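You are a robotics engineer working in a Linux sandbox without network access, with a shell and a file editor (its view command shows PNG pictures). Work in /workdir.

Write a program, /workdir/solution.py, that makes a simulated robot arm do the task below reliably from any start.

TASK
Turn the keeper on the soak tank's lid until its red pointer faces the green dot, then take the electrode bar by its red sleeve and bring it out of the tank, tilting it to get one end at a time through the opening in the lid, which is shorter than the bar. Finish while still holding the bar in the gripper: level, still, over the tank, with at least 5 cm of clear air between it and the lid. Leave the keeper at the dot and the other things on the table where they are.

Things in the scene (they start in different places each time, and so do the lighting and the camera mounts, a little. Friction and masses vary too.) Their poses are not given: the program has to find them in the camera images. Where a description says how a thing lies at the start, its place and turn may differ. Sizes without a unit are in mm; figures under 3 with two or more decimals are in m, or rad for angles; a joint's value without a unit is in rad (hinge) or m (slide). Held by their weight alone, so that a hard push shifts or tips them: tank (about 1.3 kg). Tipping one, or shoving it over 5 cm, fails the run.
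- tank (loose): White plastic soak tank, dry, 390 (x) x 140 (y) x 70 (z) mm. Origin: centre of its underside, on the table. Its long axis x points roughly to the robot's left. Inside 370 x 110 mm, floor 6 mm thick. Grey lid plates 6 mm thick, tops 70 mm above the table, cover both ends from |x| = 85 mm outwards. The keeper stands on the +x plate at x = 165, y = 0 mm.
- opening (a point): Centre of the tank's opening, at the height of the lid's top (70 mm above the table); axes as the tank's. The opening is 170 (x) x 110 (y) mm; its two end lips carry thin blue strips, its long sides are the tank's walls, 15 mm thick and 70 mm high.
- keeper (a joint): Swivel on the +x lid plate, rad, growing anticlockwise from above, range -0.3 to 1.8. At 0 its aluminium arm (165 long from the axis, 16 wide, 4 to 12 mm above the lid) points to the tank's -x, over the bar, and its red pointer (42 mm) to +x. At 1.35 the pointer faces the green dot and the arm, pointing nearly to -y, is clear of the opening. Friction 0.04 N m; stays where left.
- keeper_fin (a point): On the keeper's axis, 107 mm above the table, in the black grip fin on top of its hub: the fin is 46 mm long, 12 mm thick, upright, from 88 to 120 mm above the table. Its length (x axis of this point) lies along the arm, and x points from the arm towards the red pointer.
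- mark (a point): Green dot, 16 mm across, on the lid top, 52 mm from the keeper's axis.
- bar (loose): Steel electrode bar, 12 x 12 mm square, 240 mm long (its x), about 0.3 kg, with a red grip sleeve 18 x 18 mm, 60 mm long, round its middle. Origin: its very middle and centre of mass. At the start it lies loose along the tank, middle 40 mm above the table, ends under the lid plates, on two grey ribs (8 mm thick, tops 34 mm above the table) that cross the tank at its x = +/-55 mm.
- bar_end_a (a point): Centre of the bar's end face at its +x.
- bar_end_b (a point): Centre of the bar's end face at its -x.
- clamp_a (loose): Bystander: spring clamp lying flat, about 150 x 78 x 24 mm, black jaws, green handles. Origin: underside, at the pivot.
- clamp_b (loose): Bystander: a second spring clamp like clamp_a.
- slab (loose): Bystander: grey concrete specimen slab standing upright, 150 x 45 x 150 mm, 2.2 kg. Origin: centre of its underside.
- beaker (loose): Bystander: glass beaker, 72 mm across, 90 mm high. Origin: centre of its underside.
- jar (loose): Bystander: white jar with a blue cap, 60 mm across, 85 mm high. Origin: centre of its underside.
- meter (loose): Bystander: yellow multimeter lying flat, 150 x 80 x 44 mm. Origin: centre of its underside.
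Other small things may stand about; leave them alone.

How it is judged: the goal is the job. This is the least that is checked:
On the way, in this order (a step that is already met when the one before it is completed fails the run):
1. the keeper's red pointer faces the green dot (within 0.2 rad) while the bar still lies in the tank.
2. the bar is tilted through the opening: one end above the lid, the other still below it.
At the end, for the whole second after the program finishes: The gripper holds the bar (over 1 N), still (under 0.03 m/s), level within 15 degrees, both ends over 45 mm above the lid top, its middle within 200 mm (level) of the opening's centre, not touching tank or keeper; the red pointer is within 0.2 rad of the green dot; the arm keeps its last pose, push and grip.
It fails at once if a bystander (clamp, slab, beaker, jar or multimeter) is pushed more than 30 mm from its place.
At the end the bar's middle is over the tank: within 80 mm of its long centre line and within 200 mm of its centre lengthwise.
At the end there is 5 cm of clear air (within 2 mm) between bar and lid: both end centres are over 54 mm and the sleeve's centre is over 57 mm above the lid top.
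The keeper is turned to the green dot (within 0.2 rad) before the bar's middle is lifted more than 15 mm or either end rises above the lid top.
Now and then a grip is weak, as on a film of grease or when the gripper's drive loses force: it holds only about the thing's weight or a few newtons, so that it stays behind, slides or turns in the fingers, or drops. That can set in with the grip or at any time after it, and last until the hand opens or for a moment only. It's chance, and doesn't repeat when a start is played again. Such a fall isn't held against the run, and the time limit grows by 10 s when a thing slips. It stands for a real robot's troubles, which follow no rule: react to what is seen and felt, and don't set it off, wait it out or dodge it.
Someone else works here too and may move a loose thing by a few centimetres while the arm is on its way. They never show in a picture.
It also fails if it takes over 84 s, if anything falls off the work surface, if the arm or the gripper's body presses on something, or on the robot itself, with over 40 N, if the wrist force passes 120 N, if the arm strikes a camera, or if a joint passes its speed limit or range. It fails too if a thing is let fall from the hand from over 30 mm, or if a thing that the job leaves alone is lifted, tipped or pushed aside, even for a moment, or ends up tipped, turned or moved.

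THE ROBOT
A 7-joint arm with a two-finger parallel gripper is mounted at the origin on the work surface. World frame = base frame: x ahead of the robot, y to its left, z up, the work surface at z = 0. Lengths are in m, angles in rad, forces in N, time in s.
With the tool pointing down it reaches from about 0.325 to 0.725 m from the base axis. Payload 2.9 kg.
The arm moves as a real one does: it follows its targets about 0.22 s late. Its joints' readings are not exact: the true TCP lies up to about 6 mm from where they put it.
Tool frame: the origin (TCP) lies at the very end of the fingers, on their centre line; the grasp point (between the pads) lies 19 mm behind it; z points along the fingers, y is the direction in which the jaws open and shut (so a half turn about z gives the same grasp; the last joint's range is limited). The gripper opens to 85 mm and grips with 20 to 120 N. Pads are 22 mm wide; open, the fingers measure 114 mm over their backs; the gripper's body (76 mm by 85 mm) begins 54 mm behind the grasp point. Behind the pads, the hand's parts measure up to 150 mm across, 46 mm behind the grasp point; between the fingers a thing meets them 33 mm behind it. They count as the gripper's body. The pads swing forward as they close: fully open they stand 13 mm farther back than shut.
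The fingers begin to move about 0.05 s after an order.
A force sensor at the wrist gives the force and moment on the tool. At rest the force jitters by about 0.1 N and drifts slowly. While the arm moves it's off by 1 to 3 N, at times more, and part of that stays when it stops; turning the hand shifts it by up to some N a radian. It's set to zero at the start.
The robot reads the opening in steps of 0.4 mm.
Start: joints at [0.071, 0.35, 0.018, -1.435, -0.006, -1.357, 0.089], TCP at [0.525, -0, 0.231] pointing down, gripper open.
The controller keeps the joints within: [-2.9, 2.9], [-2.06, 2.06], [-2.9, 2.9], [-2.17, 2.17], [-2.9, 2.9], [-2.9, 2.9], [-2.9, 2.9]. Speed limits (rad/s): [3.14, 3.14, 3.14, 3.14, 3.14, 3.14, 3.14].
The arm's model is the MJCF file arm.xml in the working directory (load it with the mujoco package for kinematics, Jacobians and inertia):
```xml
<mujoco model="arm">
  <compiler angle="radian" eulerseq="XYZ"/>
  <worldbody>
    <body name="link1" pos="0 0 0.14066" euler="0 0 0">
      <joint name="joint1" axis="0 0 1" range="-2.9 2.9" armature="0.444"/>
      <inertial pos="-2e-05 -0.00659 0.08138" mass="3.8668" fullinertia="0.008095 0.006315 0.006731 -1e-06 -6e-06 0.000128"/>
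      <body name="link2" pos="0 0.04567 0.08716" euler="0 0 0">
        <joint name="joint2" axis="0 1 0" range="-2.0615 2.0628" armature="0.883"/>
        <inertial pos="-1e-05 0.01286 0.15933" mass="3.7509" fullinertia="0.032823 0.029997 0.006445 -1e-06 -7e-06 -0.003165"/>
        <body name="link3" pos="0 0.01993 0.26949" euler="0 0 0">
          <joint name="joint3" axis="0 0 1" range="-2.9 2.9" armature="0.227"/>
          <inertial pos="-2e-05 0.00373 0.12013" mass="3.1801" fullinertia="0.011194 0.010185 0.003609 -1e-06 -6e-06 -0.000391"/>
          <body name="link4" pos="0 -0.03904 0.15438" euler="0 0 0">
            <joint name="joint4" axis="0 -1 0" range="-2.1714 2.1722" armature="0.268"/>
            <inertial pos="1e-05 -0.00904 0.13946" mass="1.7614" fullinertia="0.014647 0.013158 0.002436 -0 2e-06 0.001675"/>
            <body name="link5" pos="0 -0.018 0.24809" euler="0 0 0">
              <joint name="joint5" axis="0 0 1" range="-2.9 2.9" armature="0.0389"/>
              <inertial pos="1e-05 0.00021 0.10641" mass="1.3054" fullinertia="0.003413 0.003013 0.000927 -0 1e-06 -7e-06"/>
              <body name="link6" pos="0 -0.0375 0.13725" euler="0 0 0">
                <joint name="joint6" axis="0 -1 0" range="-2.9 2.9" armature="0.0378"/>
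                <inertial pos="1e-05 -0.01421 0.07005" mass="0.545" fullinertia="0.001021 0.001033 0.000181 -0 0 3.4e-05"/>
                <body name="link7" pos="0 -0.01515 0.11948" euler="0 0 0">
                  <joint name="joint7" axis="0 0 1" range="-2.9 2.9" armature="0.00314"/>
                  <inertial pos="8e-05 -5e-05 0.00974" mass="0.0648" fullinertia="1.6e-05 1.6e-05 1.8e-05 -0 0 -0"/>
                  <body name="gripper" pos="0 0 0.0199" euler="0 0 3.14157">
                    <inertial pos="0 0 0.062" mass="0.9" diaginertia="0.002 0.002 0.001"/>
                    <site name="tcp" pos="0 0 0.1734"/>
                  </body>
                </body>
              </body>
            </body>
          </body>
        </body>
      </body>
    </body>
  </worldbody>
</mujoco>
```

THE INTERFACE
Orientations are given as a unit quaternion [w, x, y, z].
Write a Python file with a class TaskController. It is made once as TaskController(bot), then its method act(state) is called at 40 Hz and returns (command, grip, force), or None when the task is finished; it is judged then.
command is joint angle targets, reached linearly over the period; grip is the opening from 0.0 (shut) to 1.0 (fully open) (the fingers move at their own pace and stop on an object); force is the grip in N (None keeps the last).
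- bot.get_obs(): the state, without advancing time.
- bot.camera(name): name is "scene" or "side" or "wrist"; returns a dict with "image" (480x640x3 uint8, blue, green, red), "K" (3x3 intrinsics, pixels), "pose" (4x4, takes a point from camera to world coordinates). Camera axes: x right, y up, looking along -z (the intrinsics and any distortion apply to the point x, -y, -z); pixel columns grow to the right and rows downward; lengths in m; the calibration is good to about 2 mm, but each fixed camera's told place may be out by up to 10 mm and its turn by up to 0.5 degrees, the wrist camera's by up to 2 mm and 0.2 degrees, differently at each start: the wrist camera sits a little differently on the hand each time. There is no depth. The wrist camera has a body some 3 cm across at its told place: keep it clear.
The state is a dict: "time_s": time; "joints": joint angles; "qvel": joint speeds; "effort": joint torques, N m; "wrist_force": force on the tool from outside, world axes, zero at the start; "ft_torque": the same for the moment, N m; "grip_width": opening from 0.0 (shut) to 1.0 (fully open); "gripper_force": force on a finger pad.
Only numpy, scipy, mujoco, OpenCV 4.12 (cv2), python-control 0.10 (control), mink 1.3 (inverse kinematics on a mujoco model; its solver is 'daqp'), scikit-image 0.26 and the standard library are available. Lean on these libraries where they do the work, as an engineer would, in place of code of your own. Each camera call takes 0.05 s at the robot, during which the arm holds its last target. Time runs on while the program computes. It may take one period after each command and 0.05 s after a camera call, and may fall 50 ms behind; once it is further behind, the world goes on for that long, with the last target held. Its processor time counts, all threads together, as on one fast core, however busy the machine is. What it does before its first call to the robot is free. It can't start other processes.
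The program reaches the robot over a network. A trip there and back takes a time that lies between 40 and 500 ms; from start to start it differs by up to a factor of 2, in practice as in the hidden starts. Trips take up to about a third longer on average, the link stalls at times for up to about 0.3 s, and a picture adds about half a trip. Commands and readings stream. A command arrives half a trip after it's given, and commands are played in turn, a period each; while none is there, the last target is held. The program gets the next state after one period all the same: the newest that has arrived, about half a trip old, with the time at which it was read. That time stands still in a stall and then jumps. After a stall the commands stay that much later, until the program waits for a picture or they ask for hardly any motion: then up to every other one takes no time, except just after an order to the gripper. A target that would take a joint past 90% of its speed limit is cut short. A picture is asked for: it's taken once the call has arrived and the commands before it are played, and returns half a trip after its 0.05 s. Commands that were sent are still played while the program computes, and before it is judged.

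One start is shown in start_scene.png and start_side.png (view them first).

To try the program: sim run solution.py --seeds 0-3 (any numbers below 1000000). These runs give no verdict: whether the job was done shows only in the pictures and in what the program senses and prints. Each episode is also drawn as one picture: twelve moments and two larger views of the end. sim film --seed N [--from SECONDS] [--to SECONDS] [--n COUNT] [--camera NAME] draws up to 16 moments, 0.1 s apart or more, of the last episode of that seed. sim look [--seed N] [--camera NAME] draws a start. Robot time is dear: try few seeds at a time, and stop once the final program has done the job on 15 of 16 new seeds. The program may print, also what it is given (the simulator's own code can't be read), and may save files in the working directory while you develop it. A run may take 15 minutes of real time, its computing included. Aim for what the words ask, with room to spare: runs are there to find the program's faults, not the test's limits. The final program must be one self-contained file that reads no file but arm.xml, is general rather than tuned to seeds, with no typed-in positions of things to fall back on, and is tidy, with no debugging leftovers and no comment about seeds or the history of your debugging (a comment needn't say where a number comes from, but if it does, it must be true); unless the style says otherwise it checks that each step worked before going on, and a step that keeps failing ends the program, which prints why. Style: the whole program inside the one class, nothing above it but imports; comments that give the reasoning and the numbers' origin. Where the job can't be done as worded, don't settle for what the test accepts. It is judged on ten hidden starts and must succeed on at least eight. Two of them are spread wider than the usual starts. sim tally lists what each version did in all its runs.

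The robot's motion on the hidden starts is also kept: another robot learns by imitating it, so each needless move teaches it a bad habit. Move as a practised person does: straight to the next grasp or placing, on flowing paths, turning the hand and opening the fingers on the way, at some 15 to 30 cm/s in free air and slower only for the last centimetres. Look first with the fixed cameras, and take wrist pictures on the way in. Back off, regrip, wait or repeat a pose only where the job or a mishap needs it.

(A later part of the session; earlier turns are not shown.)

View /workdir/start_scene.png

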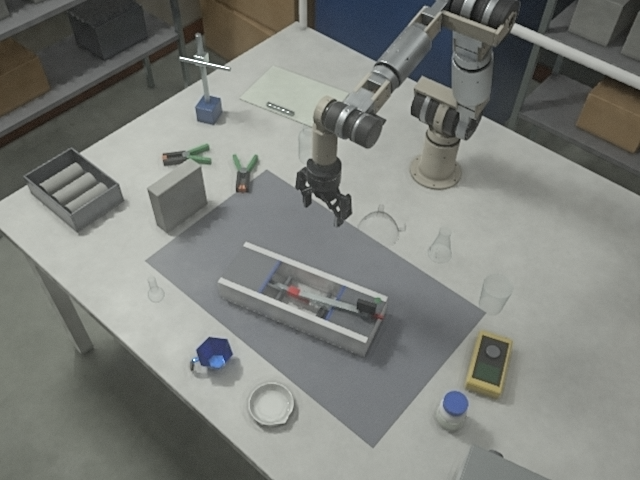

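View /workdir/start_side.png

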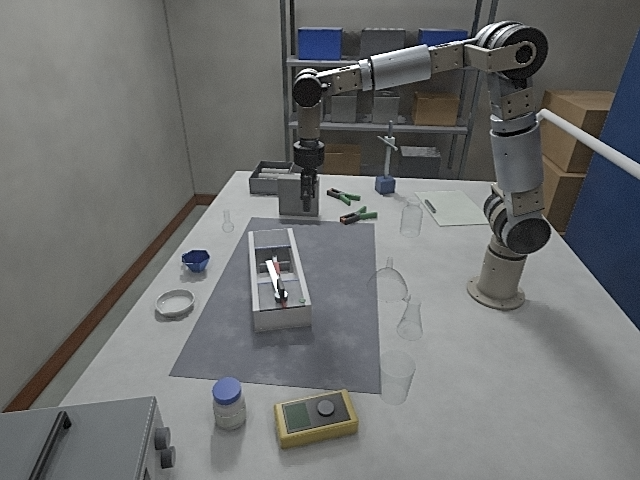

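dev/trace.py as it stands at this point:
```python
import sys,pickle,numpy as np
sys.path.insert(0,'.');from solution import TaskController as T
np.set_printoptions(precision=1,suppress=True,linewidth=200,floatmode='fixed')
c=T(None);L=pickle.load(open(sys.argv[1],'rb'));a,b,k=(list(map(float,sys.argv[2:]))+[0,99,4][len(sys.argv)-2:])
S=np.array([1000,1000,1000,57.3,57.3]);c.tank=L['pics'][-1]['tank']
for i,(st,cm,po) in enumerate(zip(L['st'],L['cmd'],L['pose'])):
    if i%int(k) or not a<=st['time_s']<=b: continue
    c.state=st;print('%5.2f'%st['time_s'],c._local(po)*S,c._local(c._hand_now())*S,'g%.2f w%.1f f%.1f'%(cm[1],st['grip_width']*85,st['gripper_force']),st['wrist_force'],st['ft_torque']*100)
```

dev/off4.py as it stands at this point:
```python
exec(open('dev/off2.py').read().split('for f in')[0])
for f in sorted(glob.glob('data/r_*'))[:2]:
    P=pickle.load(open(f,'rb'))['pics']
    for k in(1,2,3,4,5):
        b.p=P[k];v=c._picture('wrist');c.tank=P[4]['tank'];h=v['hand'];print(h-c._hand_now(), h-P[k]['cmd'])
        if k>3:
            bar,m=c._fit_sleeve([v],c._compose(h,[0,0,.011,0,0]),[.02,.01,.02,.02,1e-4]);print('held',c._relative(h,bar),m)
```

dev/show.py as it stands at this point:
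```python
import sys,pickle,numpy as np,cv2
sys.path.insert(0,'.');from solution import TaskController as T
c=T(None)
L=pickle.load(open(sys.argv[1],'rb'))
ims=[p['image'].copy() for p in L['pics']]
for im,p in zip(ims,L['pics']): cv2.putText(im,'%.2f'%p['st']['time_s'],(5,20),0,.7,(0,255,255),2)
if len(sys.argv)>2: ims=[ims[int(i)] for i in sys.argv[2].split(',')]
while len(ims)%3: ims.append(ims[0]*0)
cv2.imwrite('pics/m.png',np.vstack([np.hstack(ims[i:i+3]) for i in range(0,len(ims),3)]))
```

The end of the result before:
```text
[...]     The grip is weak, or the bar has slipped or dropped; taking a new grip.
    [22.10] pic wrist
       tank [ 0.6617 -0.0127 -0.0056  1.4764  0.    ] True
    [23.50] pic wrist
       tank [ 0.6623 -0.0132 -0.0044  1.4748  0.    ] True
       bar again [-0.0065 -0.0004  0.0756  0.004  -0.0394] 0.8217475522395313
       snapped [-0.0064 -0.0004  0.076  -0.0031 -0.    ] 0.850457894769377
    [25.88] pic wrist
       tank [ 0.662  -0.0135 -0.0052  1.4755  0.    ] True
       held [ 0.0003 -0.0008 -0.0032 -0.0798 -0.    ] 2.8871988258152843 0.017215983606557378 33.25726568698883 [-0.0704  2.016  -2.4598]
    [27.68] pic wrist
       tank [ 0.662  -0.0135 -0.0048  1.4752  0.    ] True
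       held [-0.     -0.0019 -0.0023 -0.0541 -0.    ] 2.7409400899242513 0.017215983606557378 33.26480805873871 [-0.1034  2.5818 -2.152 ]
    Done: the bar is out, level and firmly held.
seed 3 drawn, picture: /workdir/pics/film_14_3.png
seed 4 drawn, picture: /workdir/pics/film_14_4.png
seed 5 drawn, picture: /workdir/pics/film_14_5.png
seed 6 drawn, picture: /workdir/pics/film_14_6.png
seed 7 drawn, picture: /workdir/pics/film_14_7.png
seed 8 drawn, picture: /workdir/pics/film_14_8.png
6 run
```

```bash
cd /workdir; cat > dev/off5.py <<'E'
exec(open('dev/off2.py').read().split('for f in')[0])
for f,ks in(('148610',(5,6,9)),('096137',(4,)),('147597',(4,)),('096914',(4,))):
    P=pickle.load(open(glob.glob('data/r_*%s.pkl'%f)[0],'rb'))['pics']
    for k in ks:
        b.p=P[k];v=c._picture('wrist');c.tank=P[k]['tank'];h=v['hand']
        bar,m=c._fit_sleeve([v],c._compose(h,[0,0,.011,0,0]),[.02,.01,.02,.02,1e-4]);print('held',c._relative(h,bar),m);draw(v,bar)
cv2.imwrite('pics/m.png',np.vstack([np.hstack(ims[:3]),np.hstack(ims[3:])]))
E
python dev/off5.py; cp pics/m.png pics/m2.png; python dev/trace.py data/r_1799217148610.pkl 4 7 3; python dev/show.py data/r_1799217096275.pkl 1,2,3
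```

View /workdir/pics/m2.png

View /workdir/pics/m.png

```text
held [-0.0011 -0.0005  0.0085 -0.0763 -0.    ] 2.856611132205614
held [-0.001  -0.0015  0.0063 -0.0711 -0.    ] 2.5985999223529768
held [ 0.0003 -0.0008  0.0078 -0.0798 -0.    ] 2.8871988258152843
held [-0.0017  0.0011  0.0095 -0.0372 -0.    ] 3.07650584585657
held [-0.0002  0.0002  0.0091 -0.0202  0.    ] 2.3111790433394
held [-0.0011  0.0029  0.0118 -0.0183 -0.    ] 2.23199156937338
 4.00 [165.0   1.0  96.8  -6.2   0.0] [170.6   2.2 101.4  -5.7  -0.1] g0.00 w61.5 f0.0 [-0.4  3.2 -0.1] [6.3 2.8 2.8]
 4.09 [165.0   1.0  96.8  -6.2   0.0] [169.1   1.7 100.4  -5.8  -0.1] g0.00 w48.1 f0.0 [-0.4  2.6 -0.2] [-0.2 -0.2  3.2]
 4.12 [165.0   1.0  96.8  -6.2   0.0] [168.6   1.5 100.2  -5.9  -0.1] g0.00 w43.2 f0.0 [-0.2  2.3 -0.2] [ 0.7 -0.0  4.4]
 4.18 [165.0   1.0  96.8  -6.2   0.0] [167.9   1.3  99.9  -5.9  -0.1] g0.00 w34.4 f0.0 [-0.2  2.4 -0.1] [0.2 0.3 4.1]
 4.31 [165.0   1.0  96.8  -6.2   0.0] [166.5   0.8  99.7  -6.1  -0.1] g0.00 w15.8 f0.0 [0.1 2.4 0.1] [0.7 1.2 2.7]
 4.38 [165.0   1.0  96.8  -5.4   0.0] [166.3   0.6  99.8  -6.1  -0.1] g0.00 w11.2 f34.3 [0.4 4.5 4.1] [38.2 21.9  4.1]
 4.47 [165.0   1.0  96.8  -3.3   0.0] [166.3   0.6  99.7  -6.1  -0.1] g0.00 w11.2 f34.5 [0.0 4.5 5.7] [43.4 25.8  4.4]
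 4.53 [165.0   1.0  96.8   0.4   0.0] [166.3   0.6  99.7  -6.1  -0.1] g0.00 w11.2 f34.8 [0.1 4.6 7.7] [42.3 26.7  3.8]
 4.62 [165.0   1.0  96.8   5.5   0.0] [166.3   0.6  99.7  -6.1  -0.1] g0.00 w11.2 f34.8 [0.1 4.6 7.9] [41.8 26.0  4.2]
 4.69 [165.0   1.0  96.8  11.2   0.0] [166.3   0.6  99.7  -6.1  -0.1] g0.00 w11.2 f34.8 [0.2 4.4 7.9] [40.5 26.0  3.6]
 4.77 [165.0   1.0  96.8  16.8   0.0] [166.3   0.6  99.7  -6.1  -0.1] g0.00 w11.2 f34.8 [0.1 4.4 7.7] [38.9 25.4  3.8]
 4.83 [165.0   1.0  96.8  22.5   0.0] [166.3   0.6  99.7  -5.8  -0.1] g0.00 w11.2 f34.8 [0.4 4.6 8.1] [38.2 24.9 -0.5]
 4.91 [165.0   1.0  96.8  28.1   0.0] [166.3   0.6  99.7  -4.7  -0.1] g0.00 w11.2 f34.8 [0.3 4.3 8.2] [39.4 24.8  0.1]
 4.98 [165.0   1.0  96.8  33.8   0.0] [166.3   0.7  99.7  -2.8  -0.1] g0.00 w11.2 f34.8 [-0.7  4.1  7.8] [41.6 25.8 -2.2]
 5.03 [165.0   1.0  96.8  39.4   0.0] [166.3   0.8  99.7  -1.2  -0.1] g0.00 w11.2 f34.8 [-0.4  3.9  7.9] [46.1 26.3 -1.5]
 5.12 [165.0   1.0  96.8  45.1   0.0] [166.3   0.9  99.7   4.0  -0.1] g0.00 w11.2 f34.8 [-1.0  4.4  7.8] [51.1 27.9 -2.6]
 5.22 [165.0   1.0  96.8  50.7   0.0] [166.3   1.1  99.7   9.7  -0.0] g0.00 w11.2 f34.8 [-0.1  4.4  8.0] [54.7 27.9 -3.5]
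 5.29 [165.0   1.0  96.8  56.4   0.0] [166.2   1.3  99.7  14.4  -0.0] g0.00 w11.2 f34.7 [-1.1  5.0  7.6] [57.8 28.4 -3.1]
 5.37 [165.0   1.0  96.8  62.0   0.0] [166.2   1.5  99.7  19.4  -0.0] g0.00 w11.2 f34.7 [-1.2  3.8  7.5] [61.8 27.5 -3.6]
 5.44 [165.0   1.0  96.8  67.6   0.0] [166.1   1.6  99.7  24.7  -0.0] g0.00 w11.2 f34.8 [-2.0  3.7  8.4] [57.1 57.2 -5.4]
 5.50 [165.0   1.0  96.8  70.8  -0.0] [166.1   1.7  99.7  28.9  -0.0] g0.00 w11.2 f34.9 [-4.0  3.3  9.1] [50.9 86.8 -4.9]
 5.58 [165.0   1.0  96.9  69.6  -0.0] [165.9   1.7  99.7  35.1  -0.0] g0.00 w11.2 f34.9 [-4.9  2.2  9.5] [46.3 97.0 -5.3]
 5.66 [165.1   1.0  97.1  66.9  -0.0] [165.8   1.7  99.7  40.7   0.0] g0.00 w11.2 f34.9 [-5.3  1.1  8.9] [34.3 99.8 -5.5]
 5.74 [165.2   1.1  97.4  62.7  -0.0] [165.7   1.7  99.7  46.9   0.0] g0.00 w11.2 f34.8 [-5.4  1.3  9.8] [ 24.5 104.8  -6.9]
 5.79 [165.4   1.2  97.8  57.0  -0.0] [165.6   1.7  99.7  50.7   0.0] g0.00 w11.2 f34.8 [-3.3  2.9  9.9] [ 30.6 105.0  -8.2]
 5.87 [165.5   1.3  98.3  49.9  -0.0] [165.5   1.6  99.7  56.3   0.0] g0.00 w11.2 f34.8 [-4.5  1.3  9.6] [ 27.3 108.3  -5.4]
 5.94 [165.7   1.5  98.7  42.8  -0.0] [165.3   1.6  99.7  61.7   0.0] g0.00 w11.2 f34.8 [-4.6  0.7 10.0] [ 23.2 113.0  -6.3]
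 6.03 [165.9   1.6  99.1  37.1  -0.0] [165.2   1.6  99.7  66.2   0.0] g0.00 w11.2 f34.8 [-4.2  0.1  9.7] [ 21.2 114.2  -4.9]
 6.11 [166.0   1.7  99.4  33.0  -0.0] [165.2   1.6  99.7  67.3   0.0] g0.00 w11.2 f34.8 [-4.3  0.2  9.9] [ 19.7 113.3  -2.9]
 6.14 [166.0   1.7  99.6  30.2  -0.0] [165.2   1.6  99.7  67.3   0.0] g0.00 w11.2 f34.7 [-4.3  0.2  9.6] [ 18.1 111.8   1.7]
 6.20 [166.1   1.7  99.7  29.0  -0.0] [165.2   1.5  99.7  66.8   0.0] g0.00 w11.2 f34.7 [-3.8  1.0 10.0] [ 19.1 102.5   5.1]
 6.33 [166.1   1.7  99.7  28.9  -0.0] [165.3   1.4  99.7  60.3   0.0] g0.00 w11.2 f34.6 [-1.4  2.9  8.8] [31.4 72.0  6.3]
 6.42 [166.1   1.7  99.7  28.9  -0.0] [165.5   1.3  99.7  54.0   0.0] g0.00 w11.2 f34.5 [-0.3  1.9  7.9] [44.7 39.0  6.6]
 6.49 [166.1   1.7  99.7  28.9  -0.0] [165.6   1.2  99.7  47.9   0.0] g0.00 w11.2 f34.5 [0.4 2.9 8.4] [52.3 24.4  8.2]
 6.56 [166.1   1.7  99.7  28.9  -0.0] [165.8   1.1  99.7  42.9   0.0] g0.00 w11.2 f34.6 [0.4 3.7 7.2] [55.2 26.2  8.8]
 6.64 [166.1   1.7  99.7  28.9  -0.0] [165.9   0.9  99.7  37.7   0.0] g0.55 w11.2 f34.6 [-0.2  4.6  8.1] [58.6 26.6  8.1]
 6.72 [166.1   1.7  99.7  28.9  -0.0] [165.9   0.8  99.7  34.3   0.0] g0.55 w11.2 f34.7 [0.6 3.7 7.7] [60.8 27.6  5.8]
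 6.79 [166.0   1.7 101.6  28.9  -0.0] [166.0   0.8  99.7  32.1   0.0] g0.55 w11.2 f34.7 [-0.2  4.4  7.9] [60.6 27.0  6.6]
 6.84 [165.8   1.6 107.2  28.9  -0.0] [166.0   0.7  99.7  31.2   0.0] g0.55 w11.2 f34.7 [-0.4  4.0  7.5] [61.1 28.5  6.5]
 6.91 [165.6   1.4 115.8  28.9  -0.0] [166.0   0.7  99.7  30.5   0.0] g0.55 w11.2 f34.7 [-0.0  4.3  7.9] [60.9 27.9  6.2]
```

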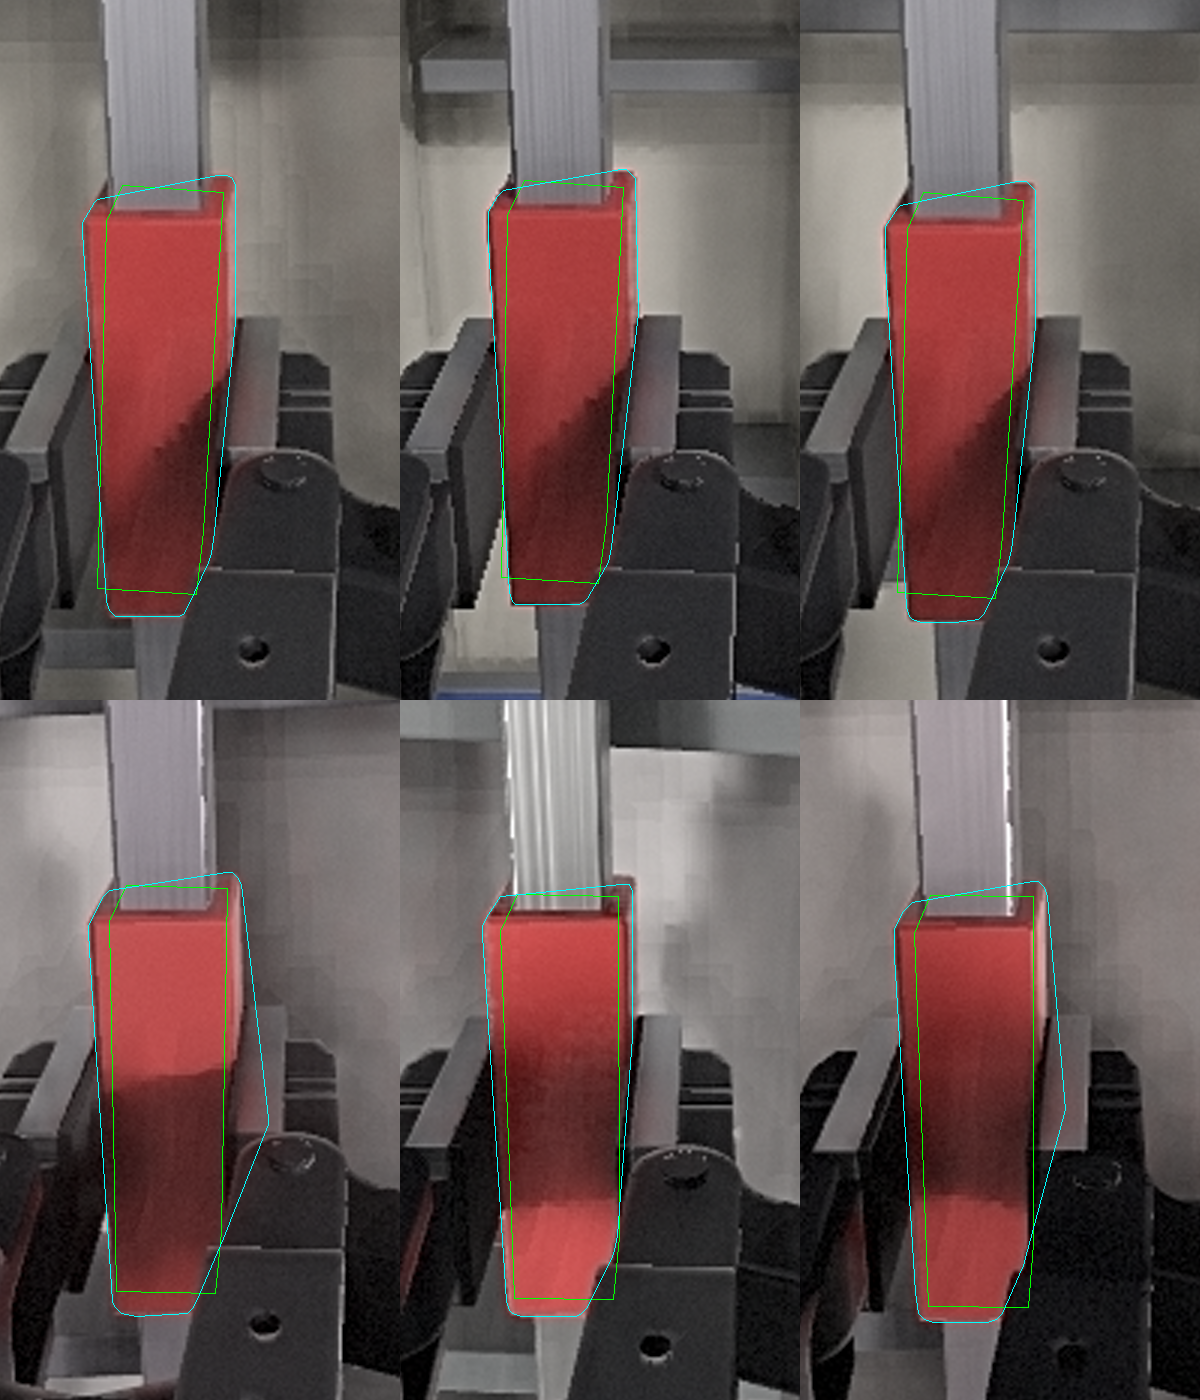

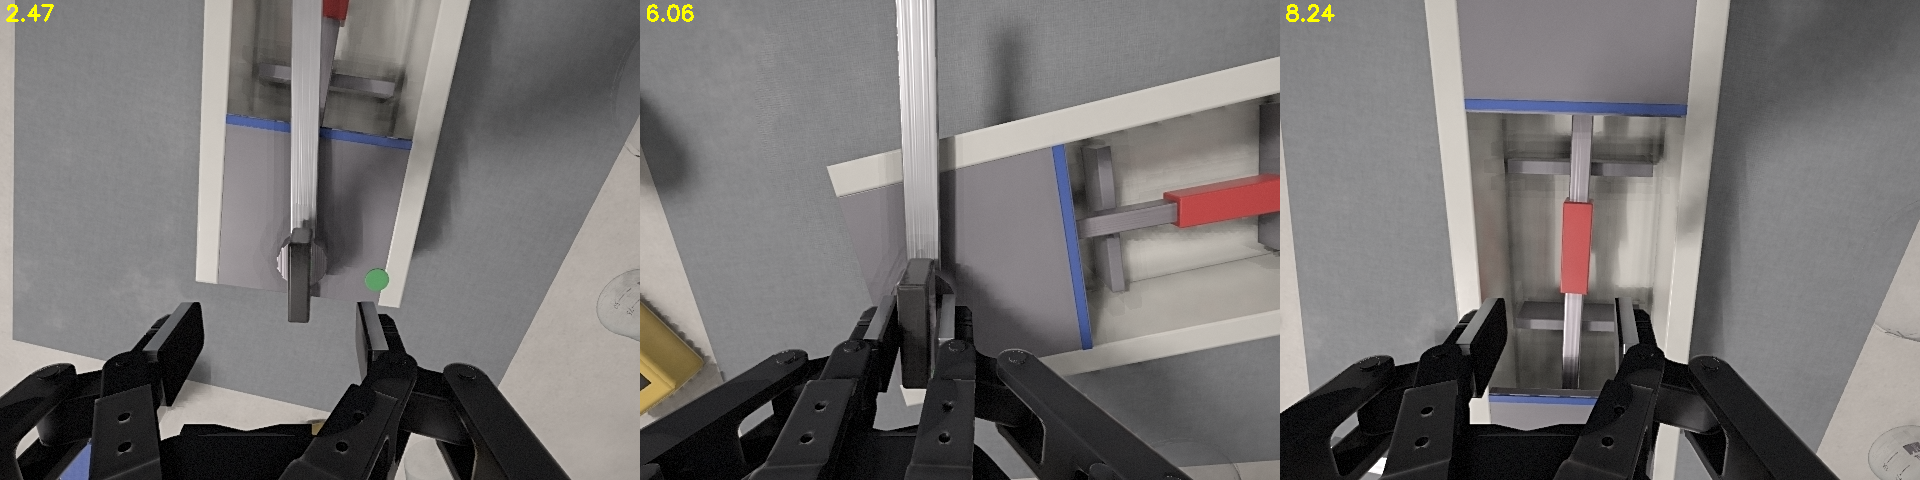

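```bash
cd /workdir; python dev/trace.py data/r_1799217148610.pkl 14.5 19 3; cat > dev/off6.py <<'E'
exec(open('dev/off2.py').read().split('for f in')[0])
self=c
def ks(view,mode):
        angles = np.arange(-0.4, 1.9, 0.01)
        along = np.c_[np.cos(angles), np.sin(angles)][:, None]
        across = along[..., ::-1] * [-1, 1]
        def sample(radii, aside):
            xy = self.KEEPER_AXIS + along * radii[:, None] + across * aside
            return self._sample(view, self._place(self.tank, np.dstack([xy, np.full(xy.shape[:2], self.LID + 0.012)])))
        radii = -np.linspace(0.030, 0.160, 40);E=[]
        for side in (-1, 1):
            *inner, inner_seen = sample(radii, side * (0.006 if mode<2 else .005))
            *outer, outer_seen = sample(radii, side * (0.010 if mode<2 else .012))
            E.append(np.clip((sum(inner) - sum(outer)) / 60, -1, 1) * (inner_seen & outer_seen))
        score=(np.maximum(E[0],-.3)+np.maximum(E[1],-.3)).mean(1)/2 if mode==0 else np.maximum(np.minimum(*E),0).mean(1)
        a=angles[score.argmax()];o=score*(abs(angles-a)>.15)
        return '%5.2f %.2f | %5.2f %.2f  '%(a,score.max(),angles[o.argmax()],o.max())
for f in sorted(glob.glob('data/r_*')):
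    P=pickle.load(open(f,'rb'))['pics']
    for k in(0,1,2):
        b.p=P[k];v=c._picture(P[k]['name']);c.tank=P[k+1]['tank'];print(k,*[ks(v,m) for m in range(3)])
E
python dev/off6.py
```

```text
14.55 [ 7.0 -2.3 31.1 -0.8  0.0] [10.1 -2.0 30.6 -0.7 -0.1] g0.00 w44.6 f0.0 [-0.4  2.7  0.1] [1.2 1.2 3.4]
14.57 [ 7.0 -2.3 35.1 -0.8  0.0] [ 9.8 -2.0 30.4 -0.7 -0.1] g0.00 w41.1 f0.0 [-0.5  2.8 -0.1] [0.5 0.3 3.8]
14.65 [ 7.0 -2.3 38.7 -0.8  0.0] [ 8.6 -2.2 30.0 -0.7 -0.0] g0.00 w30.2 f0.0 [-0.1  2.3 -0.2] [ 1.0 -0.3  2.6]
14.75 [ 7.0 -2.3 39.4 -0.8  0.0] [ 7.6 -2.5 30.0 -0.8 -0.0] g0.00 w17.2 f33.5 [-0.0  2.7 -1.3] [4.2 2.2 3.3]
14.83 [ 7.0 -2.3 39.4 -0.8  0.0] [ 7.5 -2.7 29.9 -0.8 -0.0] g0.00 w17.2 f34.1 [-0.3  2.5  2.7] [0.5 3.6 1.4]
14.88 [ 7.0 -2.3 39.4 -0.8  0.0] [ 7.5 -2.7 29.9 -0.8 -0.1] g0.00 w17.2 f34.0 [-0.4  3.0  2.3] [11.8  4.7  3.1]
15.00 [ 7.0 -2.3 39.4 -0.8  0.0] [ 7.5 -2.7 29.9 -0.8 -0.1] g0.00 w17.2 f34.0 [-0.3  2.8  1.8] [8.1 3.7 3.8]
15.58 [ 7.8 -2.2 39.4 -0.8  0.0] [ 6.6 -1.0 36.9 -0.9  0.0] g0.00 w17.2 f33.4 [-0.4  2.9 -2.5] [1.1 0.8 3.0]
15.66 [12.3 -1.6 39.2 -0.6  0.0] [ 6.7 -1.5 37.8 -0.9  0.0] g0.00 w17.2 f33.4 [-0.0  2.4 -2.6] [0.4 0.7 3.4]
15.77 [18.1 -0.9 39.0 -0.3  0.1] [ 6.7 -1.8 38.6 -0.9  0.0] g0.00 w17.2 f33.4 [ 0.1  1.9 -3.2] [0.2 1.5 4.8]
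15.80 [23.9 -0.3 38.9 -0.1  0.2] [ 6.8 -1.9 38.7 -0.9  0.0] g0.00 w17.2 f33.4 [-0.1  2.1 -2.8] [0.2 0.4 3.4]
15.86 [29.6  0.1 38.9  0.0  0.3] [ 6.8 -2.0 38.9 -0.9  0.0] g0.00 w17.2 f33.4 [-0.1  2.1 -2.8] [1.5 0.8 1.8]
15.98 [35.0  0.3 39.0  0.1  0.5] [ 6.8 -2.2 39.2 -0.9 -0.0] g0.00 w17.2 f33.4 [-0.1  2.2 -2.9] [1.1 1.2 3.5]
16.06 [40.1  0.3 39.3  0.1  0.8] [ 6.8 -2.2 39.3 -0.9 -0.0] g0.00 w17.2 f33.4 [-0.2  2.3 -2.8] [0.7 1.4 3.8]
16.15 [44.4  0.3 39.8  0.1  1.7] [ 7.0 -2.2 39.4 -0.9 -0.0] g0.00 w17.2 f33.4 [-0.1  2.3 -3.0] [2.2 0.0 3.1]
16.18 [46.9  0.3 40.6  0.1  3.2] [ 7.2 -2.2 39.4 -1.0 -0.0] g0.00 w17.2 f33.4 [-0.2  2.3 -2.9] [-0.4  0.6  2.1]
16.26 [47.5  0.3 41.5  0.1  4.9] [ 8.1 -2.1 39.6 -1.0  0.2] g0.00 w17.2 f33.4 [-0.4  0.2 -2.4] [-21.7  -0.5   1.7]
16.33 [46.9  0.3 42.4  0.1  6.7] [16.2 -1.1 39.5 -0.6  0.1] g0.00 w17.2 f33.4 [ 0.5  2.4 -2.4] [4.4 1.9 3.6]
16.41 [45.4  0.3 43.5  0.1  8.5] [24.9 -0.3 39.7 -0.2  0.2] g0.00 w17.2 f33.4 [-0.5  1.9 -3.2] [ 0.3 -0.7  3.2]
16.52 [43.0  0.3 44.8  0.1 10.2] [36.7  1.0 39.8  0.4  0.4] g0.00 w17.2 f33.4 [-0.9  3.7 -3.1] [13.8  3.7  4.1]
16.59 [39.5  0.3 46.2  0.1 11.7] [40.1  0.4 40.9  0.4  0.7] g0.00 w17.2 f33.4 [-0.4  1.3 -2.5] [-0.2  1.4  2.8]
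16.68 [35.0  0.3 47.9  0.1 13.1] [41.4 -0.6 43.0  0.1  1.4] g0.00 w17.2 f30.5 [-0.6  2.7 -1.4] [17.0 -1.4  2.8]
16.75 [29.5  0.3 49.8  0.1 14.2] [40.9 -1.5 44.6 -0.2  2.5] g0.00 w17.2 f30.5 [ 0.2  2.4 -1.8] [ 7.4 -1.4  3.6]
16.81 [23.1  0.3 51.8  0.1 15.1] [41.1 -1.4 44.9 -0.2  3.6] g0.00 w17.2 f30.5 [-0.2  1.4 -2.2] [0.1 0.6 3.0]
16.90 [16.1  0.3 54.0  0.1 15.7] [44.0 -0.9 45.5 -0.1  5.4] g0.00 w17.2 f30.5 [-0.1  2.5 -2.8] [13.0 -0.2  2.4]
16.94 [ 8.7  0.3 56.1  0.1 16.2] [45.0 -0.8 46.0 -0.0  6.3] g0.00 w17.2 f30.5 [-0.0  3.0 -2.4] [14.1  1.0  3.3]
17.02 [ 1.0  0.2 58.4  0.1 16.5] [46.6 -1.0 47.0  0.2  7.9] g0.00 w17.2 f30.5 [-0.3  1.8 -1.8] [16.9  2.3  1.5]
17.10 [-6.8  0.2 60.6  0.1 16.7] [47.0 -0.8 48.2  0.4  9.6] g0.00 w17.2 f30.5 [-0.5  4.6 -1.5] [35.3 -0.4  2.6]
17.18 [-14.7   0.2  62.8   0.1  16.9] [42.3 -1.0 49.8  0.3 11.2] g0.00 w17.2 f30.5 [ 0.3  3.2 -2.1] [21.1  0.4  2.9]
17.27 [-22.6   0.2  65.1   0.1  16.9] [37.4 -1.1 51.9  0.3 12.8] g0.00 w17.2 f30.5 [-0.1  3.1 -1.9] [33.5  0.1  2.8]
17.32 [-30.3   0.2  68.0   0.1  16.9] [33.0 -1.5 53.3  0.3 13.6] g0.00 w17.2 f30.5 [-0.2  2.8 -2.3] [31.1 -0.8  2.3]
17.38 [-37.9   0.2  71.7   0.1  16.7] [28.4 -2.2 54.9  0.3 14.4] g0.00 w17.2 f30.5 [ 0.0  2.9 -2.4] [28.5  1.5  3.2]
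17.43 [-45.0   0.1  76.6   0.1  16.3] [24.7 -2.9 56.0  0.3 14.9] g0.00 w17.2 f30.5 [ 1.3  3.5 -1.9] [37.0 -8.9  5.6]
17.56 [-50.9   0.1  83.5   0.1  15.5] [11.2 -1.0 55.1  0.3 15.9] g0.00 w17.2 f30.5 [-0.8  2.4 -2.6] [33.2  0.0  2.0]
17.60 [-53.9   0.1  92.0   0.1  14.3] [ 6.3 -0.3 54.6  0.3 16.2] g0.00 w17.2 f30.5 [-0.9  2.0 -3.4] [35.0 -4.1  3.7]
17.60 [-53.2   0.1 101.1   0.1  12.5] [ 6.3 -0.3 54.6  0.3 16.2] g0.00 w17.2 f30.5 [-0.9  2.0 -3.4] [35.0 -4.1  3.7]
17.79 [-49.1   0.1 110.4   0.1   9.9] [-15.5   0.6  60.8   0.2  16.8] g0.00 w17.2 f30.5 [ 0.8  2.9 -2.7] [35.2 -3.1  3.1]
17.85 [-43.0   0.1 118.9   0.1   7.0] [-21.9   0.7  63.5   0.2  16.9] g0.00 w17.2 f30.5 [-0.3  3.4 -3.4] [34.5 -2.4  3.6]
17.93 [-35.9   0.2 126.4   0.1   4.0] [-30.6   0.7  67.7   0.1  16.8] g0.00 w17.2 f30.5 [-0.6  1.3 -2.5] [34.3 -1.3  3.6]
18.02 [-30.0   0.2 131.6   0.1   1.8] [-39.0   0.3  71.4  -0.0  16.8] g0.00 w17.2 f30.5 [-0.8  2.3 -3.1] [34.9 -1.7  3.2]
18.10 [-26.4   0.2 134.6   0.1   0.5] [-46.4  -0.5  75.9   0.0  16.5] g0.00 w17.2 f30.5 [ 0.2  2.7 -2.2] [34.2 -6.4  4.7]
18.17 [-25.2   0.2 135.6   0.1   0.0] [-50.6   0.4  80.0   0.0  15.9] g0.00 w17.2 f30.5 [ 0.7  1.8 -2.5] [30.9 -6.0  3.2]
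18.23 [-25.2   0.2 135.6   0.1   0.0] [-53.7   2.5  84.8   0.1  15.0] g0.00 w17.2 f30.5 [-0.2  1.4 -3.5] [31.9  3.7  0.4]
18.32 [-25.2   0.2 135.6   0.1   0.0] [-54.9   2.6  94.6   0.0  13.1] g0.00 w17.2 f30.5 [-0.3  1.7 -3.2] [24.1 -1.6  3.5]
18.38 [-25.2   0.2 135.6   0.1   0.0] [-54.0   2.6 100.4   0.0  11.7] g0.00 w17.2 f30.5 [-0.5  2.4 -1.9] [20.9 -2.1  2.7]
18.46 [-25.1   0.2 135.4   0.1   0.0] [-50.4   2.6 109.8  -0.1   9.0] g0.00 w17.2 f30.5 [-0.9  0.9 -2.7] [17.1 -1.4  2.4]
0  0.04 0.99 |  0.46 0.25    0.04 0.98 |  0.46 0.18    0.02 0.94 |  0.61 0.22  
1  0.04 0.77 |  0.51 0.24    0.04 0.77 |  0.51 0.18    0.03 0.77 |  0.52 0.26  
2  1.33 0.70 | -0.03 0.30    1.33 0.68 |  0.00 0.19    1.32 0.62 | -0.03 0.27  
0 -0.06 0.92 |  0.47 0.17   -0.06 0.87 | -0.37 0.16   -0.06 0.88 | -0.39 0.21  
1 -0.05 0.66 |  0.19 0.15   -0.05 0.65 |  0.48 0.08   -0.04 0.63 |  0.59 0.12  
2  1.32 0.73 | -0.04 0.30    1.32 0.73 | -0.04 0.20    1.33 0.73 |  0.31 0.21  
0  0.14 1.00 |  0.64 0.16    0.14 1.00 | -0.40 0.15    0.13 0.98 | -0.39 0.22  
1  0.15 0.82 | -0.20 0.25    0.15 0.82 | -0.19 0.12    0.14 0.82 | -0.22 0.18  
2  1.34 0.68 | -0.03 0.25    1.34 0.64 |  0.01 0.16    1.34 0.62 | -0.01 0.21  
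0 -0.14 0.98 |  0.48 0.19   -0.14 0.95 |  0.48 0.18   -0.15 0.85 |  0.05 0.32  
1 -0.11 0.75 |  0.50 0.19   -0.11 0.68 | -0.26 0.13   -0.14 0.70 |  0.16 0.20  
2  1.32 0.70 |  0.00 0.50    1.32 0.69 |  0.00 0.33    1.34 0.68 |  0.00 0.45  
0  0.12 0.72 |  1.89 0.16    0.13 0.56 | -0.37 0.12    0.07 0.57 | -0.38 0.19  
1  0.10 0.79 | -0.23 0.26    0.10 0.75 | -0.23 0.17    0.09 0.82 | -0.22 0.20  
2  1.34 0.62 | -0.04 0.51    1.34 0.52 | -0.04 0.45    1.32 0.62 | -0.02 0.43  
0  0.08 1.00 | -0.39 0.16    0.08 1.00 | -0.39 0.18    0.07 1.00 | -0.39 0.23  
1  0.08 0.85 | -0.18 0.24    0.08 0.85 |  0.44 0.12    0.10 0.85 | -0.17 0.20  
2  1.32 0.71 | -0.04 0.29    1.32 0.70 | -0.02 0.20    1.31 0.70 |  0.42 0.17  
0  0.14 0.94 |  0.31 0.27    0.14 0.90 |  0.31 0.23    0.13 0.83 |  0.31 0.25  
1  0.13 0.57 | -0.20 0.19    0.13 0.38 | -0.19 0.10    0.12 0.57 | -0.18 0.14  
2  1.33 0.70 |  0.13 0.26    1.33 0.67 |  0.19 0.13    1.35 0.64 |  0.12 0.20  
0 -0.12 0.98 |  0.30 0.29   -0.12 0.98 |  0.29 0.19   -0.09 0.98 |  0.30 0.23  
1 -0.11 0.82 |  0.22 0.18   -0.11 0.82 |  0.42 0.10   -0.12 0.82 |  0.53 0.14  
2  0.52 0.80 | -0.15 0.34    0.52 0.80 | -0.15 0.20    0.51 0.80 | -0.14 0.29
```

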